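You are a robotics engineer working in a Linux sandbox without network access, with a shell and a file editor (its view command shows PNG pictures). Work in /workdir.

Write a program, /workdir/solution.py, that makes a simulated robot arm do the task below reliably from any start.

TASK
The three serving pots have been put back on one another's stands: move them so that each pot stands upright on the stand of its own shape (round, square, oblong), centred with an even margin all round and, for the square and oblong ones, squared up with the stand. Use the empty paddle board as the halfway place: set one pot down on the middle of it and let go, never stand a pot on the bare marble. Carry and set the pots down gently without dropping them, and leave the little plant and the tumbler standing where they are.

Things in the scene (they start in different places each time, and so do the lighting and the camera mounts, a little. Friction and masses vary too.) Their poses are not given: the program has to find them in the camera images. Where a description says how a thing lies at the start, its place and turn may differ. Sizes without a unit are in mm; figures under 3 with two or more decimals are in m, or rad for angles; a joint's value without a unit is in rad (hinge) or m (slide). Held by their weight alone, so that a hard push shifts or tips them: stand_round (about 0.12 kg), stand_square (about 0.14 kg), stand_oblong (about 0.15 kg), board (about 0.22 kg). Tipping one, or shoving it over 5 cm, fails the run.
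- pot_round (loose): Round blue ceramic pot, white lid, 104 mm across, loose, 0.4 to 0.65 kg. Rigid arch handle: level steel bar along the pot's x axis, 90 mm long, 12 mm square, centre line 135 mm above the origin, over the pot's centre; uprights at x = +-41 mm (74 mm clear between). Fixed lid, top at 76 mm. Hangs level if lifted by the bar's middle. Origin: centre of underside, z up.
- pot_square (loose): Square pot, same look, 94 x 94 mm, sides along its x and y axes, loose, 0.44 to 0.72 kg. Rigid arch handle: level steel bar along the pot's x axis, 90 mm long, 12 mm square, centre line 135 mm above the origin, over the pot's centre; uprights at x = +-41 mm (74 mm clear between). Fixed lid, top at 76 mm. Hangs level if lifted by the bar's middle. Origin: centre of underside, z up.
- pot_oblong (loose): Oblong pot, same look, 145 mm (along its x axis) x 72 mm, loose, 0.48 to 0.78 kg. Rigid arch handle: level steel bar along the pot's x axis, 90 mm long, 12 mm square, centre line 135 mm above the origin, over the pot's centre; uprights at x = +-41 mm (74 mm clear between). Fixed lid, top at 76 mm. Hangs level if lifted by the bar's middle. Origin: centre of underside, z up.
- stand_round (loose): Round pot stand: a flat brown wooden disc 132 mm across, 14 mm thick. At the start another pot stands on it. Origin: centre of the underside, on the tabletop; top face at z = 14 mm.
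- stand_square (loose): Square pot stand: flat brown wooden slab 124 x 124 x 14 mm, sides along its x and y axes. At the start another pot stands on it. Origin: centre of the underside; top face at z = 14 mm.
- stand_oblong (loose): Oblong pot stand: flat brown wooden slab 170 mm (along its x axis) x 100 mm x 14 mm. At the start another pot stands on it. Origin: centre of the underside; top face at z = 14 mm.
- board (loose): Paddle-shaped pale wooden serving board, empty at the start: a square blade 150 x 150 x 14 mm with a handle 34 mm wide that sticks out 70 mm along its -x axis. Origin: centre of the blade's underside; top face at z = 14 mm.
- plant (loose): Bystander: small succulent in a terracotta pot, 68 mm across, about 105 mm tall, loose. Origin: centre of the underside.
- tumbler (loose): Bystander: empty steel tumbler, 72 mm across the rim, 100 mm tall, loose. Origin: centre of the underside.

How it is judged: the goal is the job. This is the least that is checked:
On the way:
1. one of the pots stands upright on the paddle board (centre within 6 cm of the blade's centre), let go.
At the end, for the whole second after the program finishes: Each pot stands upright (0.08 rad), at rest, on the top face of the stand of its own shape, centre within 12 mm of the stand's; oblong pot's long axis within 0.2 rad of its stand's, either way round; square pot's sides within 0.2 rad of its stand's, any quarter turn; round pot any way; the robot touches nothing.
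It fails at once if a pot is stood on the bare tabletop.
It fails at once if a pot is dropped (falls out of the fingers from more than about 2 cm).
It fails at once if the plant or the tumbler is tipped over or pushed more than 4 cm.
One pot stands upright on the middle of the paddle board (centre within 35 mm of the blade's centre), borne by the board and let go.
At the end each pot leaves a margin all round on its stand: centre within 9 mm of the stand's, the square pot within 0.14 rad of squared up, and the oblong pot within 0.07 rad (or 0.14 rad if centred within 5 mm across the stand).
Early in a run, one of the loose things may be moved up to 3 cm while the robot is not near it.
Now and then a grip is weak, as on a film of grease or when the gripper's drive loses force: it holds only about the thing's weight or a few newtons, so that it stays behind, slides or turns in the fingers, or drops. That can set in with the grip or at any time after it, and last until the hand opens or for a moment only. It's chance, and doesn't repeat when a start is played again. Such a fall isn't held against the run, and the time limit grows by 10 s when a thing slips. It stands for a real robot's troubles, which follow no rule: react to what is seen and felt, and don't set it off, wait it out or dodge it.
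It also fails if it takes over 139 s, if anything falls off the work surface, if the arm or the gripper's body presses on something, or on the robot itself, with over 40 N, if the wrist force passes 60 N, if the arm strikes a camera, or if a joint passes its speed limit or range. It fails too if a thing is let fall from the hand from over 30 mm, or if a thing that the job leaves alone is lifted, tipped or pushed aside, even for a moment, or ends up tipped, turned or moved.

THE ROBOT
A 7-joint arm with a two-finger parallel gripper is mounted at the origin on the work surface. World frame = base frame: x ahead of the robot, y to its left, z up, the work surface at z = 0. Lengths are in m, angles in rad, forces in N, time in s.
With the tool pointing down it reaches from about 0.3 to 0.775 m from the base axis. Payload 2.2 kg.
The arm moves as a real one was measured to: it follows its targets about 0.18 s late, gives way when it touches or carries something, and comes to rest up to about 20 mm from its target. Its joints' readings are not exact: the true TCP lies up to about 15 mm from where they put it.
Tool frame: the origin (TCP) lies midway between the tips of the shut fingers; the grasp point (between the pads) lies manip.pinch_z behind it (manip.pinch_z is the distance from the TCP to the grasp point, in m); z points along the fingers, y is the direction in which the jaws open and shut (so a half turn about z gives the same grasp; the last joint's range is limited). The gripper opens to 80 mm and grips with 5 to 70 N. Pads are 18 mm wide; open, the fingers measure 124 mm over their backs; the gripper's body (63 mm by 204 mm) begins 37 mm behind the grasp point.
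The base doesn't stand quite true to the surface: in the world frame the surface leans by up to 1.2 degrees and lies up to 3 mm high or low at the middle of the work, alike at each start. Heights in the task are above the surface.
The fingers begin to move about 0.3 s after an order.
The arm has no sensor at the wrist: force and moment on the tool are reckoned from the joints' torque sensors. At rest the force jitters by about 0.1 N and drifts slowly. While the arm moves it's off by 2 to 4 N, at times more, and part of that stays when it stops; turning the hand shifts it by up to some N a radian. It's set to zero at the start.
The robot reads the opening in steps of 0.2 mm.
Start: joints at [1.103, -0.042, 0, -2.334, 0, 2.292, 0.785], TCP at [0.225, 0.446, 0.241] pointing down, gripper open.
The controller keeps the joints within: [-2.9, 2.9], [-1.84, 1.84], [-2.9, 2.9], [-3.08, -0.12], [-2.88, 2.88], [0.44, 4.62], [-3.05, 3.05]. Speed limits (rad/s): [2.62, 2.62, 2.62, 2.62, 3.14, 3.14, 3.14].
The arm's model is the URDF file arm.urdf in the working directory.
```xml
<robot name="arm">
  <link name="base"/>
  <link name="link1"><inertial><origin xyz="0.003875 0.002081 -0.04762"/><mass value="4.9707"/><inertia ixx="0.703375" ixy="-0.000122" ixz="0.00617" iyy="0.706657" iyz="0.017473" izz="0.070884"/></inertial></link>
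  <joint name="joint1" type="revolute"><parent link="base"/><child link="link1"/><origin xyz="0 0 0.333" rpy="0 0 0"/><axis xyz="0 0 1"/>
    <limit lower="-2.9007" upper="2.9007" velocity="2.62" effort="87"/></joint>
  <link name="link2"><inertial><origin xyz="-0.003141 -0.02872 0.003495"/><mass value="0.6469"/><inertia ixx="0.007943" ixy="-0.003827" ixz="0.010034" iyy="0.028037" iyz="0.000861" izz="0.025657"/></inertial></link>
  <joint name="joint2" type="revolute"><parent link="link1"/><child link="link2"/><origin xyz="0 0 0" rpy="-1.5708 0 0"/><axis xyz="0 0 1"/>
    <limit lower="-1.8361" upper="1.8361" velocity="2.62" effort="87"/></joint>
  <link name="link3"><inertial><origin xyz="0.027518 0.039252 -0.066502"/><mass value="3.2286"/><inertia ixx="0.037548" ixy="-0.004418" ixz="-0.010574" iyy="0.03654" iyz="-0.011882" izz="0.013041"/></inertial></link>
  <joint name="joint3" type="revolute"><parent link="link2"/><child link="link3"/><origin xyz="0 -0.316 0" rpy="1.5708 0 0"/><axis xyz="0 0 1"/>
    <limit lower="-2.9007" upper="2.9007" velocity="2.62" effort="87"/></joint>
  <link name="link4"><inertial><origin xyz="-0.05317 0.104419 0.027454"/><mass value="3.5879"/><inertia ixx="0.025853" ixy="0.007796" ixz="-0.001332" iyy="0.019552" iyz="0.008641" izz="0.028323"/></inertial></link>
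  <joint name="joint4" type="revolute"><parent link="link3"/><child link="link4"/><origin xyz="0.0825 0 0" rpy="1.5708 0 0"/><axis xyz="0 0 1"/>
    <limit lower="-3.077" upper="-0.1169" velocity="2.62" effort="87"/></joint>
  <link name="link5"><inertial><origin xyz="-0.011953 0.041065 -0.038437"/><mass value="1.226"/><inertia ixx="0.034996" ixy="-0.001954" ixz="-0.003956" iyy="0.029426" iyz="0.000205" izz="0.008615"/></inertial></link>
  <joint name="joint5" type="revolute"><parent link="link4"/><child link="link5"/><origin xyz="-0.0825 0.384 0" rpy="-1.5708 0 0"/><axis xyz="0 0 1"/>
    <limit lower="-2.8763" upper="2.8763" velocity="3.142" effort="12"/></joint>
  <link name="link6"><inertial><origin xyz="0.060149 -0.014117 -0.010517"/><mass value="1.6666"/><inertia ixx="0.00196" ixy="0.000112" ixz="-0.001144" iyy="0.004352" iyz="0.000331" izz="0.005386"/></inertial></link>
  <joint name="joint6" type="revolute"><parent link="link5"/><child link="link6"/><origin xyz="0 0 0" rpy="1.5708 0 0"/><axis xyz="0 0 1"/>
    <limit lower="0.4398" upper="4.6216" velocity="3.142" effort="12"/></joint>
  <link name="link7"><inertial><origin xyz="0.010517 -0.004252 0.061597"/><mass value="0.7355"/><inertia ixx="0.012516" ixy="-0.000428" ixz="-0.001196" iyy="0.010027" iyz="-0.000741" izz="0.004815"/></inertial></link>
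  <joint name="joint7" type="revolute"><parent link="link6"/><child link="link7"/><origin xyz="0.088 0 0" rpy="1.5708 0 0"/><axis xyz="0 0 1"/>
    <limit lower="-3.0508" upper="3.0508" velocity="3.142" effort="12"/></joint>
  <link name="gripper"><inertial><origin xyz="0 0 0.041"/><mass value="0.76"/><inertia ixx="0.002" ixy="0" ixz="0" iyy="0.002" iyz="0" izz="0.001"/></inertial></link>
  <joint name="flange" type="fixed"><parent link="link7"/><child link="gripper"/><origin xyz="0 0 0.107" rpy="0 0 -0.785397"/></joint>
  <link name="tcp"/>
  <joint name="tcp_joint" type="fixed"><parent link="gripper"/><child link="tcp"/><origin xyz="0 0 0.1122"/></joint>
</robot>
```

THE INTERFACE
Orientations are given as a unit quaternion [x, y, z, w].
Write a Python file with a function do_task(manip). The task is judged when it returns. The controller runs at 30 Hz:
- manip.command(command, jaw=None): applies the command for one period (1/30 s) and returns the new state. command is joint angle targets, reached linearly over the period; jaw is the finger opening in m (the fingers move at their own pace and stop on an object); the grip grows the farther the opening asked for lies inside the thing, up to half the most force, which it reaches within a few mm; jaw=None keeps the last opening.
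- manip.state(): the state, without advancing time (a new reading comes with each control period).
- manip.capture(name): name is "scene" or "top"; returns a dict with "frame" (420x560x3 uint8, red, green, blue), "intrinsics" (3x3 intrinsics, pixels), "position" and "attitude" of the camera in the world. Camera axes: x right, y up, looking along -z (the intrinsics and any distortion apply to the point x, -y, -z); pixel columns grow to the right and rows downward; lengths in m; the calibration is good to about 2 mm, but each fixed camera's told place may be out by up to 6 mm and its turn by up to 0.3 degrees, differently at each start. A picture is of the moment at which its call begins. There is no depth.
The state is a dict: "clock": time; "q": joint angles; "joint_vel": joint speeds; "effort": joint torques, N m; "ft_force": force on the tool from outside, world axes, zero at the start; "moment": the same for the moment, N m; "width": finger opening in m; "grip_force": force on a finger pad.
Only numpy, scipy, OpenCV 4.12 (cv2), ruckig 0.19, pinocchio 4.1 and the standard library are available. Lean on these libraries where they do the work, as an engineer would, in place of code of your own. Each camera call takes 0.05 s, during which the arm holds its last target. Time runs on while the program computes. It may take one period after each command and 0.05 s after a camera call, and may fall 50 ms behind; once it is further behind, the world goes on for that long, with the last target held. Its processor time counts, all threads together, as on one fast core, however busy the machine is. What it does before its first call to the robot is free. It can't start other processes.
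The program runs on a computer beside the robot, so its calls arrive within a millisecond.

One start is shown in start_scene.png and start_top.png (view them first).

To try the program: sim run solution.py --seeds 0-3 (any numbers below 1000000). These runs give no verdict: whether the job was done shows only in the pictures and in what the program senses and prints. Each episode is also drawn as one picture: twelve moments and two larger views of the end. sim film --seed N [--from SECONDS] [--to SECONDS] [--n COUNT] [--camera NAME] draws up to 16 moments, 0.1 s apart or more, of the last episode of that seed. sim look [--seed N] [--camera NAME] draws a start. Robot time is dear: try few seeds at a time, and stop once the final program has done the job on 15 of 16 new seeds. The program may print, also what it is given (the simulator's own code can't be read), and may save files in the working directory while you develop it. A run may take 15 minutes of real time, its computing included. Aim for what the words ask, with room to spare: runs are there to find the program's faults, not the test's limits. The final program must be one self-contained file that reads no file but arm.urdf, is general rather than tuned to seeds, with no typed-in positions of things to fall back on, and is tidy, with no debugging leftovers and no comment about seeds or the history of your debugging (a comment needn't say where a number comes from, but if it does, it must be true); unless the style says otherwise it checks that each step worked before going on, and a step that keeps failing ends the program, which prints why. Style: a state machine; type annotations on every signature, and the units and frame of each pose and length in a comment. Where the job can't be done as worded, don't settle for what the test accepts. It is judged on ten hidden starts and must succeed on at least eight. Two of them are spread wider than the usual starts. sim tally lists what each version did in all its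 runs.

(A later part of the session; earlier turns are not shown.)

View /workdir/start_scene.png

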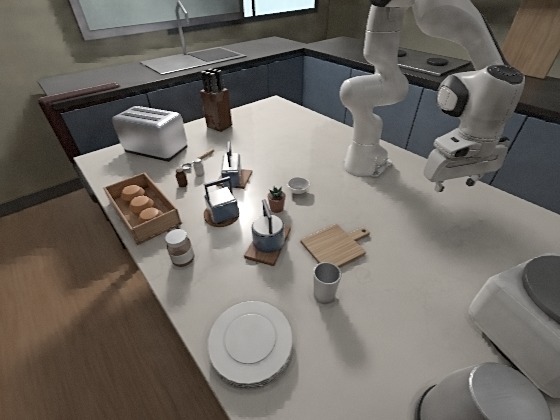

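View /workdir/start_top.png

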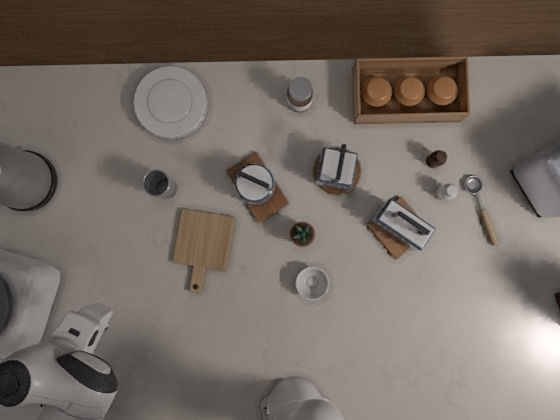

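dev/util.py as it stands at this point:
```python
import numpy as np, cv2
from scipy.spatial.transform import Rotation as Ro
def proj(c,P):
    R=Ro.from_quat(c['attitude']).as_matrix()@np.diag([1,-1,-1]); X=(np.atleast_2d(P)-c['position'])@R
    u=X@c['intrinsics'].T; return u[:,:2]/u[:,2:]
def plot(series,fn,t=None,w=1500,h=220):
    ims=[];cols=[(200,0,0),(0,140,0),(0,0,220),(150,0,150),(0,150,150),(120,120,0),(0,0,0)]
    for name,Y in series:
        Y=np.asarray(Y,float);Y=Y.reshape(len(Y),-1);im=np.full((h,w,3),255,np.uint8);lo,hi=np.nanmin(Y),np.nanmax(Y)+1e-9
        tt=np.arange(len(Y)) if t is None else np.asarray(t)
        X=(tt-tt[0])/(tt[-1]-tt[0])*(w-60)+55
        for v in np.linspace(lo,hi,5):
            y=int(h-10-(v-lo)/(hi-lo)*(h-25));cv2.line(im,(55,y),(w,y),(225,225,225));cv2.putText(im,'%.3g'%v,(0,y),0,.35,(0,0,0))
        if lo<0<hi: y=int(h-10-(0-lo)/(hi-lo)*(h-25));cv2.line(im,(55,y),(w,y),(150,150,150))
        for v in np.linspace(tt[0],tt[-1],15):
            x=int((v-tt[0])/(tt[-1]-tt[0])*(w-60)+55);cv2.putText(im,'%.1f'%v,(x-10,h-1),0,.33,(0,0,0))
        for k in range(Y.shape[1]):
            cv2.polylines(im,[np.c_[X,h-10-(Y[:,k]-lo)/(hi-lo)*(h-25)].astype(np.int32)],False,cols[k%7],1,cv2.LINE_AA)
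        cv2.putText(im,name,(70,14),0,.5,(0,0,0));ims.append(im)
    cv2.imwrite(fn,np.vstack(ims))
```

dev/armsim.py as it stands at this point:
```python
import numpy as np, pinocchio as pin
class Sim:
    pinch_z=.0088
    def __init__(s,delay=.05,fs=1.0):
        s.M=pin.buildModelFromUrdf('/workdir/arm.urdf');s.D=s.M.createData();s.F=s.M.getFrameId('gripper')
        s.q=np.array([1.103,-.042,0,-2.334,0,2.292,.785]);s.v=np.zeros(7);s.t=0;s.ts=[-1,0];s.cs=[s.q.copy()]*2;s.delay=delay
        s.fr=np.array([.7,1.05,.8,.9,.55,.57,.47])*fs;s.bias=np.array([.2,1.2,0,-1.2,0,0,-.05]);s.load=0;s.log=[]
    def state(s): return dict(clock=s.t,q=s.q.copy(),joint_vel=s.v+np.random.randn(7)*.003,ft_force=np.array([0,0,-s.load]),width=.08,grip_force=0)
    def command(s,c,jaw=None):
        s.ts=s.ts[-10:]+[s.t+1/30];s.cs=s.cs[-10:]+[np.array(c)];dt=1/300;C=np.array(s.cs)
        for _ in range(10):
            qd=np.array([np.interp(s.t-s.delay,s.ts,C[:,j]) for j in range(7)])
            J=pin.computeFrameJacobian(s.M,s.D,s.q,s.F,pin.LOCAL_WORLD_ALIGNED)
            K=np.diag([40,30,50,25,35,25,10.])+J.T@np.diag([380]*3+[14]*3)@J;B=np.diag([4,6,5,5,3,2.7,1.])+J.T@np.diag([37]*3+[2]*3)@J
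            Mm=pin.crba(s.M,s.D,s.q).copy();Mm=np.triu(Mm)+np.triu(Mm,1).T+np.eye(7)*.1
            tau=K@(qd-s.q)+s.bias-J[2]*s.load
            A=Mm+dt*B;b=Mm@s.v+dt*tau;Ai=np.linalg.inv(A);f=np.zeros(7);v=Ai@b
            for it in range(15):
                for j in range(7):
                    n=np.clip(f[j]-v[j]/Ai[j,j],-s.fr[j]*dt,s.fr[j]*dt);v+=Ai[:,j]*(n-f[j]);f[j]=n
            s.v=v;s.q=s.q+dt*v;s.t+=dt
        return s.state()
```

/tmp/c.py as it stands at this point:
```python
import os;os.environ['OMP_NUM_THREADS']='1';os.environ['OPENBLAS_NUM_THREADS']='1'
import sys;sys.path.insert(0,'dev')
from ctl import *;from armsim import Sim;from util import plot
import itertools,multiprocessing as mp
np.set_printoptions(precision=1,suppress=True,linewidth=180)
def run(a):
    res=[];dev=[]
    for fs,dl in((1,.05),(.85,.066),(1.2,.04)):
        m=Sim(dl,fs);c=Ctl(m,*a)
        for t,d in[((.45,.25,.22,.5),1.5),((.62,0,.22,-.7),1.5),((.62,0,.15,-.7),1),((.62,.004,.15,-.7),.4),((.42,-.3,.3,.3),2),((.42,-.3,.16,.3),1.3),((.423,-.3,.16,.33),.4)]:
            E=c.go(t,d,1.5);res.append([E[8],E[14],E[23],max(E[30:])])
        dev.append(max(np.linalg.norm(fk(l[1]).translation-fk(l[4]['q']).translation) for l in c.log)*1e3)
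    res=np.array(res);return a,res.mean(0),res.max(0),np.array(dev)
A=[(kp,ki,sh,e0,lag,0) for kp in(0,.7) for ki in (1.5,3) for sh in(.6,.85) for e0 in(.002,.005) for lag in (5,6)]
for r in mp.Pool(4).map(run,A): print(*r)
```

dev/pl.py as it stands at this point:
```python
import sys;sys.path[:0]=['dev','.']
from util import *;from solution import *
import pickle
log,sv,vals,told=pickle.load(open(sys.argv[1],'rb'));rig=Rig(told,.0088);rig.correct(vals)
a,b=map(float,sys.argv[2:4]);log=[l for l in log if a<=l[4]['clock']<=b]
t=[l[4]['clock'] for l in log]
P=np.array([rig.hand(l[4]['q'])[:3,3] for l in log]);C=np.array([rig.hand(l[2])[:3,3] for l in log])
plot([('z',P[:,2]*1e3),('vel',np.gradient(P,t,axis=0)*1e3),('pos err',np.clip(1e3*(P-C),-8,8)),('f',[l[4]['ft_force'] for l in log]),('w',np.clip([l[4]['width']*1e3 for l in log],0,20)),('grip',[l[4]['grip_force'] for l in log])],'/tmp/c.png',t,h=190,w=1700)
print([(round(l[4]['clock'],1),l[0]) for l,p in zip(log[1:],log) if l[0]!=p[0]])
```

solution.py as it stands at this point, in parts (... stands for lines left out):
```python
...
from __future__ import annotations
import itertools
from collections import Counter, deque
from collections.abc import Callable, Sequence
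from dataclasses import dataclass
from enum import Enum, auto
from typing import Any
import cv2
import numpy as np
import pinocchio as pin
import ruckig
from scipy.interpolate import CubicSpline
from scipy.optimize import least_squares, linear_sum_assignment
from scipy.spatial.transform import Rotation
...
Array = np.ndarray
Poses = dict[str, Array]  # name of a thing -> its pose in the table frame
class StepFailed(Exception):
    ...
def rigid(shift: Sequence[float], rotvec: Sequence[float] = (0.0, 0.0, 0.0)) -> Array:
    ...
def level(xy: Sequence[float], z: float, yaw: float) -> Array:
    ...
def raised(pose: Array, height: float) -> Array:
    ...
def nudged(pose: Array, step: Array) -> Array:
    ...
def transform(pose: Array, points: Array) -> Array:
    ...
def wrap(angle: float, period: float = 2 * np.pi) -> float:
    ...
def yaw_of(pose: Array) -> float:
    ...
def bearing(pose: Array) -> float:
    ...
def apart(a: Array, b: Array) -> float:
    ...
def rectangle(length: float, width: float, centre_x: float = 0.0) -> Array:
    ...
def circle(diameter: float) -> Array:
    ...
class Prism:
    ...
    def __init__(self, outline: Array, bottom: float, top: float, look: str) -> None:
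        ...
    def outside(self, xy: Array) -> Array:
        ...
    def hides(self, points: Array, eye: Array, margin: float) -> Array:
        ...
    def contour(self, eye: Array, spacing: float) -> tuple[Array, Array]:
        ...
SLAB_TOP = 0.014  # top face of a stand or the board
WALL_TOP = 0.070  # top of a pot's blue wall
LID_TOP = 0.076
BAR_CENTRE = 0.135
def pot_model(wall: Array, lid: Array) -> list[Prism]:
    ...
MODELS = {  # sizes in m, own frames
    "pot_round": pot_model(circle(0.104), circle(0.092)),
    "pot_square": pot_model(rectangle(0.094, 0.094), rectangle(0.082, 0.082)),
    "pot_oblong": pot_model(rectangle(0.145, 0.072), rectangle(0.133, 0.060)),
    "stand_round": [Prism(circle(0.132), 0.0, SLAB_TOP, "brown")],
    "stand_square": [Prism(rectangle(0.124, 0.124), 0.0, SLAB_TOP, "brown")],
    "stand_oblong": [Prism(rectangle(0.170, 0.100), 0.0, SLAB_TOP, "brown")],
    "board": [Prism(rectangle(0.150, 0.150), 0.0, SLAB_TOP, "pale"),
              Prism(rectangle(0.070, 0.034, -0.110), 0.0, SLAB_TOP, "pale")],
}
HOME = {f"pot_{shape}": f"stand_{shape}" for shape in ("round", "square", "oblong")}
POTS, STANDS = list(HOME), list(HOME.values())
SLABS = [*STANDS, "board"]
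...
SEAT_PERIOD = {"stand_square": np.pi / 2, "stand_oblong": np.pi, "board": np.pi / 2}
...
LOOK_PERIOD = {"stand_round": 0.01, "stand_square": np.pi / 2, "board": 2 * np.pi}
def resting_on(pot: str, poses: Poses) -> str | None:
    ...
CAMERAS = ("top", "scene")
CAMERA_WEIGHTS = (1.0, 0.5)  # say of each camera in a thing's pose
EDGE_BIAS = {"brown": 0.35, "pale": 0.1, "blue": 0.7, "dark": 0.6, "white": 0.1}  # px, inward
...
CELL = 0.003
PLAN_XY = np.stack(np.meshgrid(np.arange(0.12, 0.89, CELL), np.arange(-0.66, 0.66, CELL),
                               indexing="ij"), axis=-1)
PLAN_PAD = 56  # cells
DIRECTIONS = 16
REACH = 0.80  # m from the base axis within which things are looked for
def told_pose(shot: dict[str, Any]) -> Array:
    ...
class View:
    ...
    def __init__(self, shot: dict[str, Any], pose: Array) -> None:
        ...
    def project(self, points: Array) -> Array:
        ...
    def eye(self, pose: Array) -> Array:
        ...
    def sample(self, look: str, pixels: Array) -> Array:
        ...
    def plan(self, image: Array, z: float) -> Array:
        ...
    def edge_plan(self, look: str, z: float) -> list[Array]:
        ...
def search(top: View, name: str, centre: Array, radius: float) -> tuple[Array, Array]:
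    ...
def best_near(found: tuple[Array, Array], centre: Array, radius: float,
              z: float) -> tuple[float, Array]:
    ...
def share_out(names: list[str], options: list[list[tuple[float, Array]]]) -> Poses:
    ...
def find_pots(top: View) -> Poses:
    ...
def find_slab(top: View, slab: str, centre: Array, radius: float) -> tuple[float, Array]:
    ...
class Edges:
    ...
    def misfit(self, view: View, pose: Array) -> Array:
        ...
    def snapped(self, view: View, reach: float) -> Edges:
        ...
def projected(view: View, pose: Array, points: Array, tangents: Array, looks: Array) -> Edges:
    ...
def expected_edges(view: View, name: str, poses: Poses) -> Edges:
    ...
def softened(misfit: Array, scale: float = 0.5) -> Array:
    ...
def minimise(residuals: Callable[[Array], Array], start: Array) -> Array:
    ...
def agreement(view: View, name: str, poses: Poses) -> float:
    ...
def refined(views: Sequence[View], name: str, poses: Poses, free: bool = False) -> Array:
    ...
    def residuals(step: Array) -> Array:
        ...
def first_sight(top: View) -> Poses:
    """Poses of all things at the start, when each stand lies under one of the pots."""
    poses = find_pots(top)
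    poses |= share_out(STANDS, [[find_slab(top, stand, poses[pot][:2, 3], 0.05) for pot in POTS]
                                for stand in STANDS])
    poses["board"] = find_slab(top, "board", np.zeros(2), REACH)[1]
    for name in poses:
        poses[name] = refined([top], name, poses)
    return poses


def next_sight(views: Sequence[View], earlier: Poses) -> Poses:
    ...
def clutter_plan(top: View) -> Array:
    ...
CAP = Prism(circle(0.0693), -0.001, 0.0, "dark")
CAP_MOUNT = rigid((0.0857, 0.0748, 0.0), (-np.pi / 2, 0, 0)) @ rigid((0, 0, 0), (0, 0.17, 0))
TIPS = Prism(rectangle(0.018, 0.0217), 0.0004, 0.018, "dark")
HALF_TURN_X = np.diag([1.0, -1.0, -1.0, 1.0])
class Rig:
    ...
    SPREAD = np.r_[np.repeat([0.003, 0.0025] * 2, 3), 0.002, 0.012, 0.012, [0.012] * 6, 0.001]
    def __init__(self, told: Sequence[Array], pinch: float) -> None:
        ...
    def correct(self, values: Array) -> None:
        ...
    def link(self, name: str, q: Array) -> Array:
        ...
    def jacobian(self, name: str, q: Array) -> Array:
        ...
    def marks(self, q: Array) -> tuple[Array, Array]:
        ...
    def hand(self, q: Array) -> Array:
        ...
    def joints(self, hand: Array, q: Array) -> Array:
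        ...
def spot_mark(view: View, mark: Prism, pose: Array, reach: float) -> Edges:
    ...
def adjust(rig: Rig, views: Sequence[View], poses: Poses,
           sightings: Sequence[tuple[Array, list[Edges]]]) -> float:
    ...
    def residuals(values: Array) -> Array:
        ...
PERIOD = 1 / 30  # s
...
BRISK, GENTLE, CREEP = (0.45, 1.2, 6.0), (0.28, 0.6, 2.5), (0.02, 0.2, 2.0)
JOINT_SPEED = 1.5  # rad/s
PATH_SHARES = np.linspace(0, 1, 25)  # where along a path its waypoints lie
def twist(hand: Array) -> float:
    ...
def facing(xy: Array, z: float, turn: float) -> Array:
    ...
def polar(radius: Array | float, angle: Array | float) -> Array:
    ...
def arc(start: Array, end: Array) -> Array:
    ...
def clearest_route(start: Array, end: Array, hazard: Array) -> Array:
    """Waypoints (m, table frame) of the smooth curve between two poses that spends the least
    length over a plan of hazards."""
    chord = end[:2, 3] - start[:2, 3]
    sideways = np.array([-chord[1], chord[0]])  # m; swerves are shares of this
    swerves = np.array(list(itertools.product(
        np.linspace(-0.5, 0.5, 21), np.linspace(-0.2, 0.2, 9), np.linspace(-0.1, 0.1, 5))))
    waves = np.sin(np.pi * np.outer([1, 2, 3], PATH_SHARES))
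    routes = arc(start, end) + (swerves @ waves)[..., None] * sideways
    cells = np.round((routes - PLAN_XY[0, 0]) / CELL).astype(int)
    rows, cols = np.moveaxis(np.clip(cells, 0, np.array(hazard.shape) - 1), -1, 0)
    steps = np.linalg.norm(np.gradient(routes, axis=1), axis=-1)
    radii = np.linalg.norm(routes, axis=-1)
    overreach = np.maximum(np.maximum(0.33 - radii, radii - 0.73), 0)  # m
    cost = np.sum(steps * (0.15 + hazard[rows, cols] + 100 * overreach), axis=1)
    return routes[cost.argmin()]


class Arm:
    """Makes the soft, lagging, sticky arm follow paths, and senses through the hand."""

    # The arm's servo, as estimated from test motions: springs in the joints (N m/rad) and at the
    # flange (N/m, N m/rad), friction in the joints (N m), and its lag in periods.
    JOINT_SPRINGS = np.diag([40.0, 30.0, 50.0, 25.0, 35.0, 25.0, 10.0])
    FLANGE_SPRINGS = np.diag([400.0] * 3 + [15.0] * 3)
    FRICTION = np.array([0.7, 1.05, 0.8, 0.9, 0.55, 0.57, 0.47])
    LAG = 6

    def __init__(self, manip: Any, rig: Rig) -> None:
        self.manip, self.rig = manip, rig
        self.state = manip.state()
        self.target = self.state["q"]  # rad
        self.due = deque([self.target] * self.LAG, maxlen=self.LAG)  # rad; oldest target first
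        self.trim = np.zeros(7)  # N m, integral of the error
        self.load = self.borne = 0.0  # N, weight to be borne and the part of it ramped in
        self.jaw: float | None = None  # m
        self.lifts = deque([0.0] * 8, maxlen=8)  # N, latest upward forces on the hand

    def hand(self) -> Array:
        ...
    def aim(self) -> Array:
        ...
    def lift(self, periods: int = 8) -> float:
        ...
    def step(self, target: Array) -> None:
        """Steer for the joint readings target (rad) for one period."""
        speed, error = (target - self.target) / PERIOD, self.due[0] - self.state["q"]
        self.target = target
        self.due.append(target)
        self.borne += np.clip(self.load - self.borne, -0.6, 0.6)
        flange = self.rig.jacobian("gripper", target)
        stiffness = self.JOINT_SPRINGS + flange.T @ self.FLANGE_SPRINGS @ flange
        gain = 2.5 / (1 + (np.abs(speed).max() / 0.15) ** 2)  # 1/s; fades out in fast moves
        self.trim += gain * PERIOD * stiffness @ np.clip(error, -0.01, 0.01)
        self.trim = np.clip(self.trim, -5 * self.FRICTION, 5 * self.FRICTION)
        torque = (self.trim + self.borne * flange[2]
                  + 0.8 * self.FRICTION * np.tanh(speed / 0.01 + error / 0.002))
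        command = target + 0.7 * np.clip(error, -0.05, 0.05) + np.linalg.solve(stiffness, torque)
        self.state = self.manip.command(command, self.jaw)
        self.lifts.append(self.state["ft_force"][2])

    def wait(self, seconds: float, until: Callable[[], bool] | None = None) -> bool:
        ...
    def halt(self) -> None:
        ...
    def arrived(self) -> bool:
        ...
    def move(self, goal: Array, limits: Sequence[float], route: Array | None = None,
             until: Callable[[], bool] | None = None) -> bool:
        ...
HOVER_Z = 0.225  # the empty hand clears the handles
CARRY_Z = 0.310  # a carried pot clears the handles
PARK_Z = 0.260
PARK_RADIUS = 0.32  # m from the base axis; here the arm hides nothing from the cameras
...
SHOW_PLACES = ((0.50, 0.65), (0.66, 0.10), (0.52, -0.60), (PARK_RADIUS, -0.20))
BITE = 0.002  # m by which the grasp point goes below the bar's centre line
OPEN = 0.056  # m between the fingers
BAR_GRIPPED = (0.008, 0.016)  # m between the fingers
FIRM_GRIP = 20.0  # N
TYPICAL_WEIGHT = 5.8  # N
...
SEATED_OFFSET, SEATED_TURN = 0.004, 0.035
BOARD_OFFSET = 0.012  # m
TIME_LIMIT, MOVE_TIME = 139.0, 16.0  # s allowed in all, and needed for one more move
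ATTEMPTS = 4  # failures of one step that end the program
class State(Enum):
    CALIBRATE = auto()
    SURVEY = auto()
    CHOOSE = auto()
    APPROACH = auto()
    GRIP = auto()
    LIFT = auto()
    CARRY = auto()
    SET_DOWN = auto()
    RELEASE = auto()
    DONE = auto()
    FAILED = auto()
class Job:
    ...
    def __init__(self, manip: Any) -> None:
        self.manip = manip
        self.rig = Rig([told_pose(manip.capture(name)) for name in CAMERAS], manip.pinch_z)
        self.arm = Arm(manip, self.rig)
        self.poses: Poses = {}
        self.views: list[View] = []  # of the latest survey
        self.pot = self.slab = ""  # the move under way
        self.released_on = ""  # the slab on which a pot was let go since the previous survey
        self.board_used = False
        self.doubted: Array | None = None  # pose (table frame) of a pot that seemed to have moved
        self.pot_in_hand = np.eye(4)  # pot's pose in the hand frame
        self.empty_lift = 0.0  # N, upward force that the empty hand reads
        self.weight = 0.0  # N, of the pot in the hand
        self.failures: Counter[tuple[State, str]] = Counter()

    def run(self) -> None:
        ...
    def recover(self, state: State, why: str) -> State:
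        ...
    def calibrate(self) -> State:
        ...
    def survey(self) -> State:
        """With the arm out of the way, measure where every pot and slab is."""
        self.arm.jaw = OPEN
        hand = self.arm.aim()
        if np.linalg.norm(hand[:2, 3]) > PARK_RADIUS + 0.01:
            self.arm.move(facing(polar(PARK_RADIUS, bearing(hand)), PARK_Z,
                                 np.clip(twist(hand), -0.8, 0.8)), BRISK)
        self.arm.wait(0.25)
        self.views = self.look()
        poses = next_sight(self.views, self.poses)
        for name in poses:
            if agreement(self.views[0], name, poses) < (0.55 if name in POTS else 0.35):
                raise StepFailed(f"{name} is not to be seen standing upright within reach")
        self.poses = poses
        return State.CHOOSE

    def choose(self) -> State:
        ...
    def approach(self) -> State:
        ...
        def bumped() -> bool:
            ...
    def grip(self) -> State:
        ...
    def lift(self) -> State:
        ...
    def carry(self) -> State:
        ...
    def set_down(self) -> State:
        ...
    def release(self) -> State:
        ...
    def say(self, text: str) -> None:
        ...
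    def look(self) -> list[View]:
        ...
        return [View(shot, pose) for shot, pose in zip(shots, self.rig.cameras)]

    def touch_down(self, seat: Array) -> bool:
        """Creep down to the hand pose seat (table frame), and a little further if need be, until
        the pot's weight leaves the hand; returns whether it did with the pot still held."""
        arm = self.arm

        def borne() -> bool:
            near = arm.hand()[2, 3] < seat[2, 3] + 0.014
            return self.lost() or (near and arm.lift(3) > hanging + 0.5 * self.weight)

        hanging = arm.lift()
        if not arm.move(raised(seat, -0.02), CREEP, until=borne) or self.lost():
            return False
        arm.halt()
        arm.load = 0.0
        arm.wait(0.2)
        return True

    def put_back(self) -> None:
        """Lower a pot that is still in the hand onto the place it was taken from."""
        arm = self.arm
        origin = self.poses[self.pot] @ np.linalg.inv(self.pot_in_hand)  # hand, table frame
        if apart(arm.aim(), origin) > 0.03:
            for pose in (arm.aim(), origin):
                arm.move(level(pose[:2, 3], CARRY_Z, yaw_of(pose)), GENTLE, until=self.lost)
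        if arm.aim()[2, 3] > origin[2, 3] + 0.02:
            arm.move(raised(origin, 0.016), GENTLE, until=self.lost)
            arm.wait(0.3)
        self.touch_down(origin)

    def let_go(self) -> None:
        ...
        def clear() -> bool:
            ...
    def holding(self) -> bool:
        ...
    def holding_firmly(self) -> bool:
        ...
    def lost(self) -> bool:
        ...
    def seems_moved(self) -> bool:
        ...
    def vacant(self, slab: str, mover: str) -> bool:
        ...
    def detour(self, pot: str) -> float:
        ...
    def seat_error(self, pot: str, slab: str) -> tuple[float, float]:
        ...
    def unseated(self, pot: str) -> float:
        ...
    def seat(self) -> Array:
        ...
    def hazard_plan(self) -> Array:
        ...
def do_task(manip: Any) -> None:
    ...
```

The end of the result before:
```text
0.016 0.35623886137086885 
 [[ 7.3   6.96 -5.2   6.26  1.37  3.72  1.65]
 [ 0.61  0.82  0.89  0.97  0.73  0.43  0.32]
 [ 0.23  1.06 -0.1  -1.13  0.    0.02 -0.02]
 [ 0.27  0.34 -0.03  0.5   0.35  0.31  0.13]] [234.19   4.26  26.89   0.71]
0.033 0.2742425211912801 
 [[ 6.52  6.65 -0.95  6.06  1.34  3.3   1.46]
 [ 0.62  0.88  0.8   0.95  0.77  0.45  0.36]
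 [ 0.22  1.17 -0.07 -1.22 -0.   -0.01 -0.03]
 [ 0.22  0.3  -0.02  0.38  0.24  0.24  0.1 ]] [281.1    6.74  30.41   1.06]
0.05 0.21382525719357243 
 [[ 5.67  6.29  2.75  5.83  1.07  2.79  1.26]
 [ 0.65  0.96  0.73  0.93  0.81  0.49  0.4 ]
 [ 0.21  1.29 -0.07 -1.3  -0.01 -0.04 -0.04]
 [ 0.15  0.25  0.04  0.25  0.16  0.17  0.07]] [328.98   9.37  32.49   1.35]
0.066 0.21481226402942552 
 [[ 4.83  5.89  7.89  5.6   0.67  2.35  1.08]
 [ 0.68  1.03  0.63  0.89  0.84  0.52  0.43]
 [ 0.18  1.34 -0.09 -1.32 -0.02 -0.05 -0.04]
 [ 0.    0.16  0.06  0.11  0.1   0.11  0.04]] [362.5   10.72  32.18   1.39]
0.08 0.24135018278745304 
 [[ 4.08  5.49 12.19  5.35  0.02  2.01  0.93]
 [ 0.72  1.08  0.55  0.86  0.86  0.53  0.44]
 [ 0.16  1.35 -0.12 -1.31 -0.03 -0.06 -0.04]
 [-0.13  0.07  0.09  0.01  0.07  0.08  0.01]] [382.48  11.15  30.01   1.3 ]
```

```bash
cd /workdir; python3 - <<'E'
s=open('solution.py').read()
a=s.index("    # The arm's servo, as estimated");b=s.index("    def __init__(self, manip: Any, rig: Rig)")
s=s[:a]+'''    # The arm's servo, as estimated from test motions: springs (N m/rad, N/m) and dampers
    # (N m s/rad, N s/m) in the joints and at the flange, the motors' inertia (kg m2), friction in
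    # the joints (N m), and the periods by which the arm trails its target under this control.
    JOINT_SPRINGS = np.diag([40.0, 30.0, 50.0, 25.0, 35.0, 25.0, 10.0])
    JOINT_DAMPERS = np.diag([5.0, 6.0, 5.0, 5.5, 2.0, 2.5, 1.2])
    FLANGE_SPRINGS = np.diag([350.0] * 3 + [10.0] * 3)
    FLANGE_DAMPERS = np.diag([32.0] * 3 + [1.4] * 3)
    MOTOR_INERTIA = np.array([0.1, 0.2, 0.1, 0.2, 0.1, 0.1, 0.05])
    FRICTION = np.array([0.66, 1.0, 0.7, 0.9, 0.7, 0.5, 0.42])
    LAG = 4

'''+s[b:]
a=s.index("        speed, error = (target");b=s.index("        self.state = self.manip.command(")
s=s[:a]+'''        before, now = self.due[-2], self.due[-1]
        speed = (target - before) / (2 * PERIOD)
        acceleration = np.clip((target - 2 * now + before) / PERIOD ** 2, -6.0, 6.0)
        error = 0.7 * self.due[0] + 0.3 * self.due[1] - self.state["q"]
        self.target = target
        self.due.append(target)
        self.borne += np.clip(self.load - self.borne, -0.6, 0.6)
        flange = self.rig.jacobian("gripper", now)
        stiffness = self.JOINT_SPRINGS + flange.T @ self.FLANGE_SPRINGS @ flange
        damping = self.JOINT_DAMPERS + flange.T @ self.FLANGE_DAMPERS @ flange
        inertia = pin.crba(self.rig.model, self.rig.data, now) + np.diag(self.MOTOR_INERTIA)
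        gain = 2.5 / (1 + (np.abs(speed).max() / 0.3) ** 2)  # 1/s; fades out in fast moves
        self.trim += gain * PERIOD * stiffness @ np.clip(error, -0.01, 0.01)
        self.trim = np.clip(self.trim, -5 * self.FRICTION, 5 * self.FRICTION)
        torque = (inertia @ acceleration + damping @ speed + self.borne * flange[2] + self.trim
                  + 0.85 * self.FRICTION * np.tanh(speed / 0.01 + error / 0.002))
        command = now + 0.5 * np.clip(error, -0.05, 0.05) + np.linalg.solve(stiffness, torque)
'''+s[b:]
a=s.index("        hand = self.arm.aim()\n        if np.linalg.norm(hand[:2, 3]) > PARK");b=s.index("        self.views = self.look()")
s=s[:a]+'''        angle = bearing(self.arm.aim())
        if self.view_blocked:
            angle = -np.copysign(0.9, angle)
        self.arm.move(facing(polar(PARK_RADIUS, angle), PARK_Z, np.pi / 4), BRISK)
        self.arm.wait(0.15)
'''+s[b:]
s=s.replace('''        for name in poses:
            if agreement(self.views[0], name, poses) < (0.55 if name in POTS else 0.35):
                raise StepFailed(f"{name} is not to be seen standing upright within reach")
''','''        unseen = [name for name in poses
                  if agreement(self.views[0], name, poses) < (0.55 if name in POTS else 0.35)]
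        self.view_blocked = bool(unseen)
        if unseen:
            raise StepFailed(f"cannot see {', '.join(unseen)} standing upright within reach")
''').replace('''        self.pot = self.slab = ""''','''        self.view_blocked = False  # whether the latest survey missed something
        self.pot = self.slab = ""''')
open('solution.py','w').write(s)
t=open('dev/armsim.py').read()
t=t.replace("[380]*3+[14]*3","[350]*3+[10]*3").replace("[4,6,5,5,3,2.7,1.]","[5,6,5,5.5,2,2.5,1.2]").replace("[37]*3+[2]*3","[32]*3+[1.4]*3").replace("[.7,1.05,.8,.9,.55,.57,.47]","[.66,1.0,.7,.9,.8,.5,.42]")
open('dev/armsim.py','w').write(t)
E
cat > /tmp/c.py <<'E'
import os;os.environ['OMP_NUM_THREADS']='1';os.environ['OPENBLAS_NUM_THREADS']='1'
import sys;sys.path[:0]=['dev','.']
from solution import *;from armsim import Sim;from util import plot
m=Sim(.055,1.);rig=Rig([np.eye(4)]*2,.0088);arm=Arm(m,rig);L=[]
print(np.allclose(pin.crba(rig.model,rig.data,m.q),pin.crba(rig.model,rig.data,m.q).T))
st=arm.step
def step(t): st(t);L.append((arm.hand()[:3,3],rig.hand(.7*arm.due[0]+.3*arm.due[1])[:3,3],m.v.copy()))
arm.step=step
for r,a in SHOW_PLACES: arm.move(facing(polar(r,a),.225,.3),BRISK);arm.wait(.35)
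arm.move(facing(polar(.68,.4),.225,-1.3),BRISK);arm.wait(.25);arm.move(raised(arm.aim(),-.08),GENTLE);arm.wait(1)
arm.load=5.8;m.load=7;arm.move(raised(arm.aim(),.16),GENTLE);arm.move(facing(polar(.45,-.7),.31,1),GENTLE);arm.move(raised(arm.aim(),-.15),GENTLE);arm.wait(1)
n=[0]
def u(): n[0]+=1;return n[0]>25
arm.move(facing(polar(.6,.7),.31,1),GENTLE,until=u);arm.wait(1.5)
P,C,V=map(np.array,zip(*L));plot([('err',np.clip(1e3*(P-C),-30,30)),('z',P[:,2]),('v',V)],'/tmp/c.png',np.arange(len(P))/30,h=250)
E
python3 /tmp/c.py
```

View /tmp/c.png

```text
True
```

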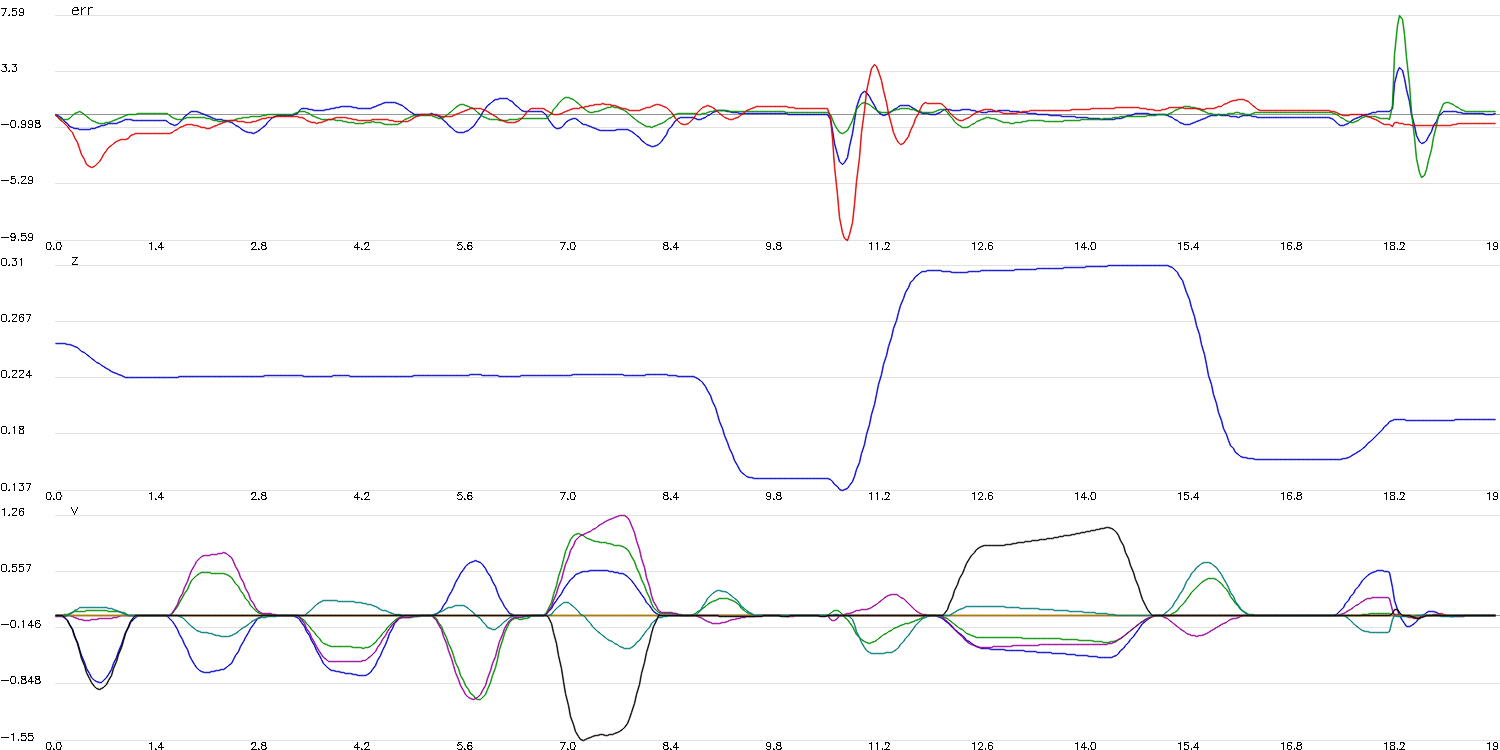

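```bash
cd /workdir; cat solution.py dev/shim.py > dev/logged.py; sim run dev/logged.py --seeds 2-7
```

```text
seed 2: ran (70.19 s, 3.39 s of it while the program computed)
  peaks (forces smoothed over 0.04 s; joint_speed as a share of its limit): {'wrist_N': 8.21, 'joint_speed': 0.57}
  printed:
    [ 10.2 s] pot_round on stand_oblong, pot_square on stand_round, pot_oblong on stand_square; taking pot_round to board
          weight 7.0 in-hand [ 1.000e-01  0.000e+00 -1.335e+02] grip 35.0
          down at [ 1.1  0.6 13.5] fz-empty -4.7
    [ 25.4 s] pot_round on board, pot_square on stand_round, pot_oblong on stand_square; taking pot_oblong to stand_oblong
          weight 8.0 in-hand [   0.4    0.  -133.4] grip 35.0
          down at [-1.9  0.4 14.4] fz-empty -3.3
    [ 39.8 s] pot_round on board, pot_square on stand_round, pot_oblong 1.5 mm and 0.000 rad off; taking pot_square to stand_square
          weight 5.7 in-hand [   0.4    0.  -133.5] grip 35.0
          down at [ 0.3 -1.  14.1] fz-empty -2.8
    [ 54.5 s] pot_round on board, pot_square 1.2 mm and 0.005 rad off, pot_oblong 1.7 mm and 0.003 rad off; taking pot_round to stand_round
          weight 6.2 in-hand [   0.2    0.  -133.4] grip 35.0
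          down at [ 1.4 -0.  14.2] fz-empty -3.0
    [ 68.9 s] done: pot_round 0.8 mm and 0.000 rad off, pot_square 0.9 mm and 0.000 rad off, pot_oblong 1.8 mm and 0.007 rad off
    /workdir/data/run_1799214421871503417.pkl
seed 3: ran (71.33 s, 3.5 s of it while the program computed)
  peaks (forces smoothed over 0.04 s; joint_speed as a share of its limit): {'wrist_N': 8.02, 'joint_speed': 0.57}
  printed:
    [ 10.3 s] pot_round on stand_oblong, pot_square on stand_round, pot_oblong on stand_square; taking pot_round to board
          weight 3.8 in-hand [   0.3    0.  -133.4] grip 35.0
          down at [ 1.2  0.1 16.7] fz-empty -1.4
    [ 25.4 s] pot_round on board, pot_square on stand_round, pot_oblong on stand_square; taking pot_oblong to stand_oblong
          weight 5.9 in-hand [ 1.000e-01  0.000e+00 -1.334e+02] grip 35.0
          down at [ 1.2 -1.1 17.1] fz-empty -2.0
    [ 40.2 s] pot_round on board, pot_square on stand_round, pot_oblong 1.6 mm and 0.014 rad off; taking pot_square to stand_square
          weight 7.2 in-hand [   0.3    0.  -133.1] grip 35.0
          down at [-0.1 -1.1 12.8] fz-empty -3.8
    [ 55.1 s] pot_round on board, pot_square 1.4 mm and 0.014 rad off, pot_oblong 0.8 mm and 0.009 rad off; taking pot_round to stand_round
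          weight 4.8 in-hand [-1.000e-01  0.000e+00 -1.336e+02] grip 35.0
          down at [ 1.  -0.  13.3] fz-empty -2.0
    [ 70.0 s] done: pot_round 1.7 mm and 0.000 rad off, pot_square 0.6 mm and 0.003 rad off, pot_oblong 1.5 mm and 0.005 rad off
    /workdir/data/run_1799214420202175603.pkl
seed 4: ran (72.03 s, 3.23 s of it while the program computed)
  peaks (forces smoothed over 0.04 s; joint_speed as a share of its limit): {'wrist_N': 8.86, 'joint_speed': 0.56}
  printed:
    [ 10.1 s] pot_round on stand_oblong, pot_square on stand_round, pot_oblong on stand_square; taking pot_square to board
          weight 8.1 in-hand [   0.3    0.  -133.6] grip 35.0
          down at [ 1.1 -0.  14. ] fz-empty -3.6
    [ 25.0 s] pot_round on stand_oblong, pot_square on board, pot_oblong on stand_square; taking pot_round to stand_round
          weight 5.5 in-hand [   0.2    0.  -133.5] grip 35.0
          down at [ 1.   0.7 13.5] fz-empty -2.1
    [ 41.3 s] pot_round 1.0 mm and 0.000 rad off, pot_square on board, pot_oblong on stand_square; taking pot_oblong to stand_oblong
          weight 8.3 in-hand [   0.2    0.  -133.4] grip 35.0
          down at [ 0.9 -1.4 14.3] fz-empty -3.4
    [ 56.1 s] pot_round 1.6 mm and 0.000 rad off, pot_square on board, pot_oblong 0.3 mm and 0.015 rad off; taking pot_square to stand_square
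          weight 7.6 in-hand [   0.3    0.  -133.3] grip 35.0
          down at [-0.1 -1.1 14.4] fz-empty -4.8
    [ 70.7 s] done: pot_round 1.9 mm and 0.000 rad off, pot_square 1.1 mm and 0.008 rad off, pot_oblong 0.1 mm and 0.020 rad off
    /workdir/data/run_1799214420215791822.pkl
seed 5: ran (73.58 s, 3.17 s of it while the program computed)
  peaks (forces smoothed over 0.04 s; joint_speed as a share of its limit): {'wrist_N': 8.17, 'joint_speed': 0.57}
  printed:
    [ 10.0 s] pot_round on stand_oblong, pot_square on stand_round, pot_oblong on stand_square; taking pot_round to board
          weight 5.6 in-hand [   0.3    0.  -133.4] grip 35.0
          down at [ 1.1 -0.6 13.1] fz-empty -1.3
    [ 25.9 s] pot_round on board, pot_square on stand_round, pot_oblong on stand_square; taking pot_oblong to stand_oblong
          weight 6.2 in-hand [  -0.3    0.  -133.2] grip 35.0
          down at [-1.1 -1.  14.9] fz-empty -2.4
    [ 41.8 s] pot_round on board, pot_square on stand_round, pot_oblong 1.3 mm and 0.003 rad off; taking pot_square to stand_square
          weight 7.3 in-hand [ 1.000e-01  0.000e+00 -1.336e+02] grip 35.0
          down at [ 0.3 -1.1 14.6] fz-empty -3.0
    [ 57.3 s] pot_round on board, pot_square 0.6 mm and 0.009 rad off, pot_oblong 1.4 mm and 0.003 rad off; taking pot_round to stand_round
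          weight 4.5 in-hand [   0.6    0.  -133.6] grip 35.0
          down at [ 1.1 -0.5 13.4] fz-empty -1.7
    [ 72.2 s] done: pot_round 2.1 mm and 0.000 rad off, pot_square 0.3 mm and 0.018 rad off, pot_oblong 1.3 mm and 0.001 rad off
    /workdir/data/run_1799214420747249273.pkl
seed 6: ran (69.98 s, 3.25 s of it while the program computed)
  peaks (forces smoothed over 0.04 s; joint_speed as a share of its limit): {'wrist_N': 8.04, 'joint_speed': 0.58}
  printed:
    [ 10.0 s] pot_round on stand_oblong, pot_square on stand_round, pot_oblong on stand_square; taking pot_oblong to board
          weight 5.5 in-hand [ 1.000e-01  0.000e+00 -1.331e+02] grip 35.0
          down at [ 1.4 -0.2 14.4] fz-empty -0.6
    [ 23.9 s] pot_round on stand_oblong, pot_square on stand_round, pot_oblong on board; taking pot_square to stand_square
          weight 7.6 in-hand [ 1.000e-01  0.000e+00 -1.331e+02] grip 35.0
          down at [ 0.3 -1.4 14.6] fz-empty -3.8
    [ 39.8 s] pot_round on stand_oblong, pot_square 1.1 mm and 0.006 rad off, pot_oblong on board; taking pot_round to stand_round
          weight 3.7 in-hand [   0.2    0.  -133.6] grip 35.0
          down at [ 0.8 -0.1 14.3] fz-empty -2.4
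    [ 54.2 s] pot_round 0.8 mm and 0.000 rad off, pot_square 1.2 mm and 0.001 rad off, pot_oblong on board; taking pot_oblong to stand_oblong
          weight 6.5 in-hand [  -0.2    0.  -133.6] grip 35.0
          down at [ 0.5 -0.8 12.6] fz-empty -4.9
    [ 68.6 s] done: pot_round 0.8 mm and 0.000 rad off, pot_square 1.0 mm and 0.008 rad off, pot_oblong 1.1 mm and 0.004 rad off
    /workdir/data/run_1799214463609510840.pkl
seed 7: ran (72.16 s, 2.96 s of it while the program computed)
  peaks (forces smoothed over 0.04 s; joint_speed as a share of its limit): {'wrist_N': 8.16, 'joint_speed': 0.53}
  printed:
    [ 10.0 s] pot_round on stand_oblong, pot_square on stand_round, pot_oblong on stand_square; taking pot_round to board
          weight 6.2 in-hand [  -0.     0.  -133.5] grip 35.0
          down at [ 0.8 -0.6 10.9] fz-empty -2.9
    [ 26.3 s] pot_round on board, pot_square on stand_round, pot_oblong on stand_square; taking pot_oblong to stand_oblong
          weight 4.8 in-hand [   0.2    0.  -133.3] grip 35.0
          down at [-0.7 -1.3 15.8] fz-empty -1.6
    [ 41.4 s] pot_round on board, pot_square on stand_round, pot_oblong 1.3 mm and 0.006 rad off; taking pot_square to stand_square
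          weight 6.9 in-hand [   0.     0.  -133.3] grip 35.0
          down at [ 1.2 -0.5 15.2] fz-empty -3.8
    [ 56.3 s] pot_round on board, pot_square 1.9 mm and 0.002 rad off, pot_oblong 1.3 mm and 0.011 rad off; taking pot_round to stand_round
          weight 6.3 in-hand [   0.4    0.  -133.6] grip 35.0
          down at [ 0.9 -0.  14. ] fz-empty -2.7
    [ 70.9 s] done: pot_round 2.1 mm and 0.000 rad off, pot_square 1.7 mm and 0.007 rad off, pot_oblong 1.1 mm and 0.007 rad off
    /workdir/data/run_1799214465598069652.pkl
seed 2 drawn, picture: /workdir/pics/film_46_2.png
seed 3 drawn, picture: /workdir/pics/film_46_3.png
seed 4 drawn, picture: /workdir/pics/film_46_4.png
seed 5 drawn, picture: /workdir/pics/film_46_5.png
seed 6 drawn, picture: /workdir/pics/film_46_6.png
seed 7 drawn, picture: /workdir/pics/film_46_7.png
6 run
```

```bash
cd /workdir; python3 - <<'E'
s=open('solution.py').read()
a=s.index("        def borne() -> bool:");b=s.index("    def put_back(")
s=s[:a]+'''        def touching() -> bool:
            return self.lost() or arm.lift(3) > hanging + 0.7 * self.weight

        hanging = arm.lift()
        for _ in range(3):  # noise in the force may feel like a touch
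            if not arm.move(raised(seat, -0.016), CREEP, until=touching) or self.lost():
                return False
            arm.halt()
            arm.load = arm.borne = 0.0
            arm.wait(0.25)
            if arm.lift(4) > hanging + 0.5 * self.weight:
                return True
            arm.load = self.weight
        return False

'''+s[b:]
open('solution.py','w').write(s)
E
cat > dev/inject.py <<'E'
_cmd=_Spy.command
def _command(s,c,j=None):
    d=s.__dict__
    if 'rng' not in d: d['rng']=np.random.default_rng();d['left']=2;d['n']=0;d['at']=None
    if s.tag=='carry' and d['left']>0:
        if d['at'] is None: d['at']=int(d['rng'].integers(35,95));d['n']=0
        d['n']+=1
        if d['n']==d['at']: print('   INJECT at',round(s.m.state()['clock'],1),np.round(s.job.arm.hand()[:3,3],3))
        if d['at']<=d['n']<d['at']+5: j=0.018
    elif d['at'] is not None:
        d['at']=None;d['left']-=1
    return _cmd(s,c,j)
_Spy.command=_command
E
cat solution.py dev/shim.py dev/inject.py > dev/droptest.py; sim run dev/droptest.py --seeds 8-11
```

```text
seed 8: ran (30.54 s, 3.23 s of it while the program computed)
  peaks (forces smoothed over 0.04 s; joint_speed as a share of its limit): {'wrist_N': 6.43, 'joint_speed': 0.58}
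  printed:
    [ 10.1 s] pot_round on stand_oblong, pot_square on stand_round, pot_oblong on stand_square; taking pot_oblong to board
          weight 3.8 in-hand [   0.2    0.  -132.9] grip 35.0
       INJECT at 18.3 [0.487 0.239 0.313]
    [ 18.9 s] CARRY failed: pot_oblong slipped out of the fingers
    [ 21.6 s] SURVEY failed: cannot see pot_oblong standing upright within reach
    [ 24.0 s] SURVEY failed: cannot see pot_oblong standing upright within reach
    [ 26.6 s] SURVEY failed: cannot see pot_oblong standing upright within reach
    [ 29.2 s] SURVEY failed: cannot see pot_oblong standing upright within reach
    [ 29.2 s] giving up at SURVEY: cannot see pot_oblong standing upright within reach
    /workdir/data/run_1799214539328942959.pkl
seed 9: ran (90.87 s, 4.1 s of it while the program computed)
  peaks (forces smoothed over 0.04 s; joint_speed as a share of its limit): {'wrist_N': 7.67, 'joint_speed': 0.57}
  printed:
    [ 10.1 s] pot_round on stand_oblong, pot_square on stand_round, pot_oblong on stand_square; taking pot_oblong to board
          weight 5.6 in-hand [   0.4    0.  -133. ] grip 35.0
       INJECT at 17.6 [0.697 0.01  0.311]
    [ 18.3 s] CARRY failed: pot_oblong slipped out of the fingers
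    [ 21.1 s] pot_round on stand_oblong, pot_square on stand_round, pot_oblong on board; taking pot_oblong to board
          weight 6.4 in-hand [   0.3    0.  -133.3] grip 35.0
       INJECT at 29.0 [ 0.635 -0.168  0.219]
          down at [ 2.7 -2.4 36.4] fz-empty 0.9
    [ 29.7 s] SET_DOWN failed: pot_oblong slipped out of the fingers
    [ 33.2 s] pot_round on stand_oblong, pot_square on stand_round, pot_oblong on board; taking pot_oblong to board
          weight 6.0 in-hand [   0.2    0.  -133.3] grip 35.0
          down at [ 1.2 -0.7 14. ] fz-empty 1.0
    [ 44.0 s] pot_round on stand_oblong, pot_square on stand_round, pot_oblong on board; taking pot_square to stand_square
          weight 6.7 in-hand [   0.5    0.  -133.6] grip 35.0
          down at [ 1.  -0.2 13.6] fz-empty 0.8
    [ 58.6 s] pot_round on stand_oblong, pot_square 1.8 mm and 0.000 rad off, pot_oblong on board; taking pot_round to stand_round
          weight 6.6 in-hand [   0.5    0.  -133.6] grip 34.9
          down at [ 1.6  0.3 10.6] fz-empty 3.2
    [ 74.7 s] pot_round 0.2 mm and 0.000 rad off, pot_square 1.7 mm and 0.003 rad off, pot_oblong on board; taking pot_oblong to stand_oblong
          weight 5.7 in-hand [   0.5    0.  -133.4] grip 35.0
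          down at [-1.8  0.8 15.8] fz-empty 2.9
    [ 89.5 s] done: pot_round 0.4 mm and 0.000 rad off, pot_square 1.9 mm and 0.003 rad off, pot_oblong 0.8 mm and 0.003 rad off
    /workdir/data/run_1799214571518218162.pkl
seed 10: ran (28.12 s, 3.27 s of it while the program computed)
  peaks (forces smoothed over 0.04 s; joint_speed as a share of its limit): {'wrist_N': 8.47, 'joint_speed': 0.56}
  printed:
    [ 10.1 s] pot_round on stand_oblong, pot_square on stand_round, pot_oblong on stand_square; taking pot_oblong to board
          weight 8.9 in-hand [   0.2    0.  -133.2] grip 35.0
       INJECT at 16.2 [ 0.613 -0.084  0.309]
    [ 16.8 s] CARRY failed: pot_oblong slipped out of the fingers
    [ 19.5 s] SURVEY failed: cannot see pot_oblong standing upright within reach
    [ 21.6 s] SURVEY failed: cannot see pot_oblong standing upright within reach
    [ 24.2 s] SURVEY failed: cannot see pot_oblong standing upright within reach
    [ 26.8 s] SURVEY failed: cannot see pot_oblong standing upright within reach
    [ 26.8 s] giving up at SURVEY: cannot see pot_oblong standing upright within reach
    /workdir/data/run_1799214539325312696.pkl
seed 11: ran (29.5 s, 3.08 s of it while the program computed)
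  peaks (forces smoothed over 0.04 s; joint_speed as a share of its limit): {'wrist_N': 7.79, 'joint_speed': 0.54}
  printed:
    [ 10.1 s] pot_round on stand_oblong, pot_square on stand_round, pot_oblong on stand_square; taking pot_square to board
          weight 5.9 in-hand [ 1.000e-01  0.000e+00 -1.333e+02] grip 35.0
       INJECT at 16.9 [ 0.577 -0.225  0.31 ]
    [ 17.5 s] CARRY failed: pot_square slipped out of the fingers
    [ 20.8 s] SURVEY failed: cannot see pot_square standing upright within reach
    [ 23.1 s] SURVEY failed: cannot see pot_square standing upright within reach
    [ 25.6 s] SURVEY failed: cannot see pot_square standing upright within reach
    [ 28.2 s] SURVEY failed: cannot see pot_square standing upright within reach
    [ 28.2 s] giving up at SURVEY: cannot see pot_square standing upright within reach
    /workdir/data/run_1799214539822417822.pkl
seed 8 drawn, picture: /workdir/pics/film_50_8.png
seed 9 drawn, picture: /workdir/pics/film_50_9.png
seed 10 drawn, picture: /workdir/pics/film_50_10.png
seed 11 drawn, picture: /workdir/pics/film_50_11.png
4 run
```

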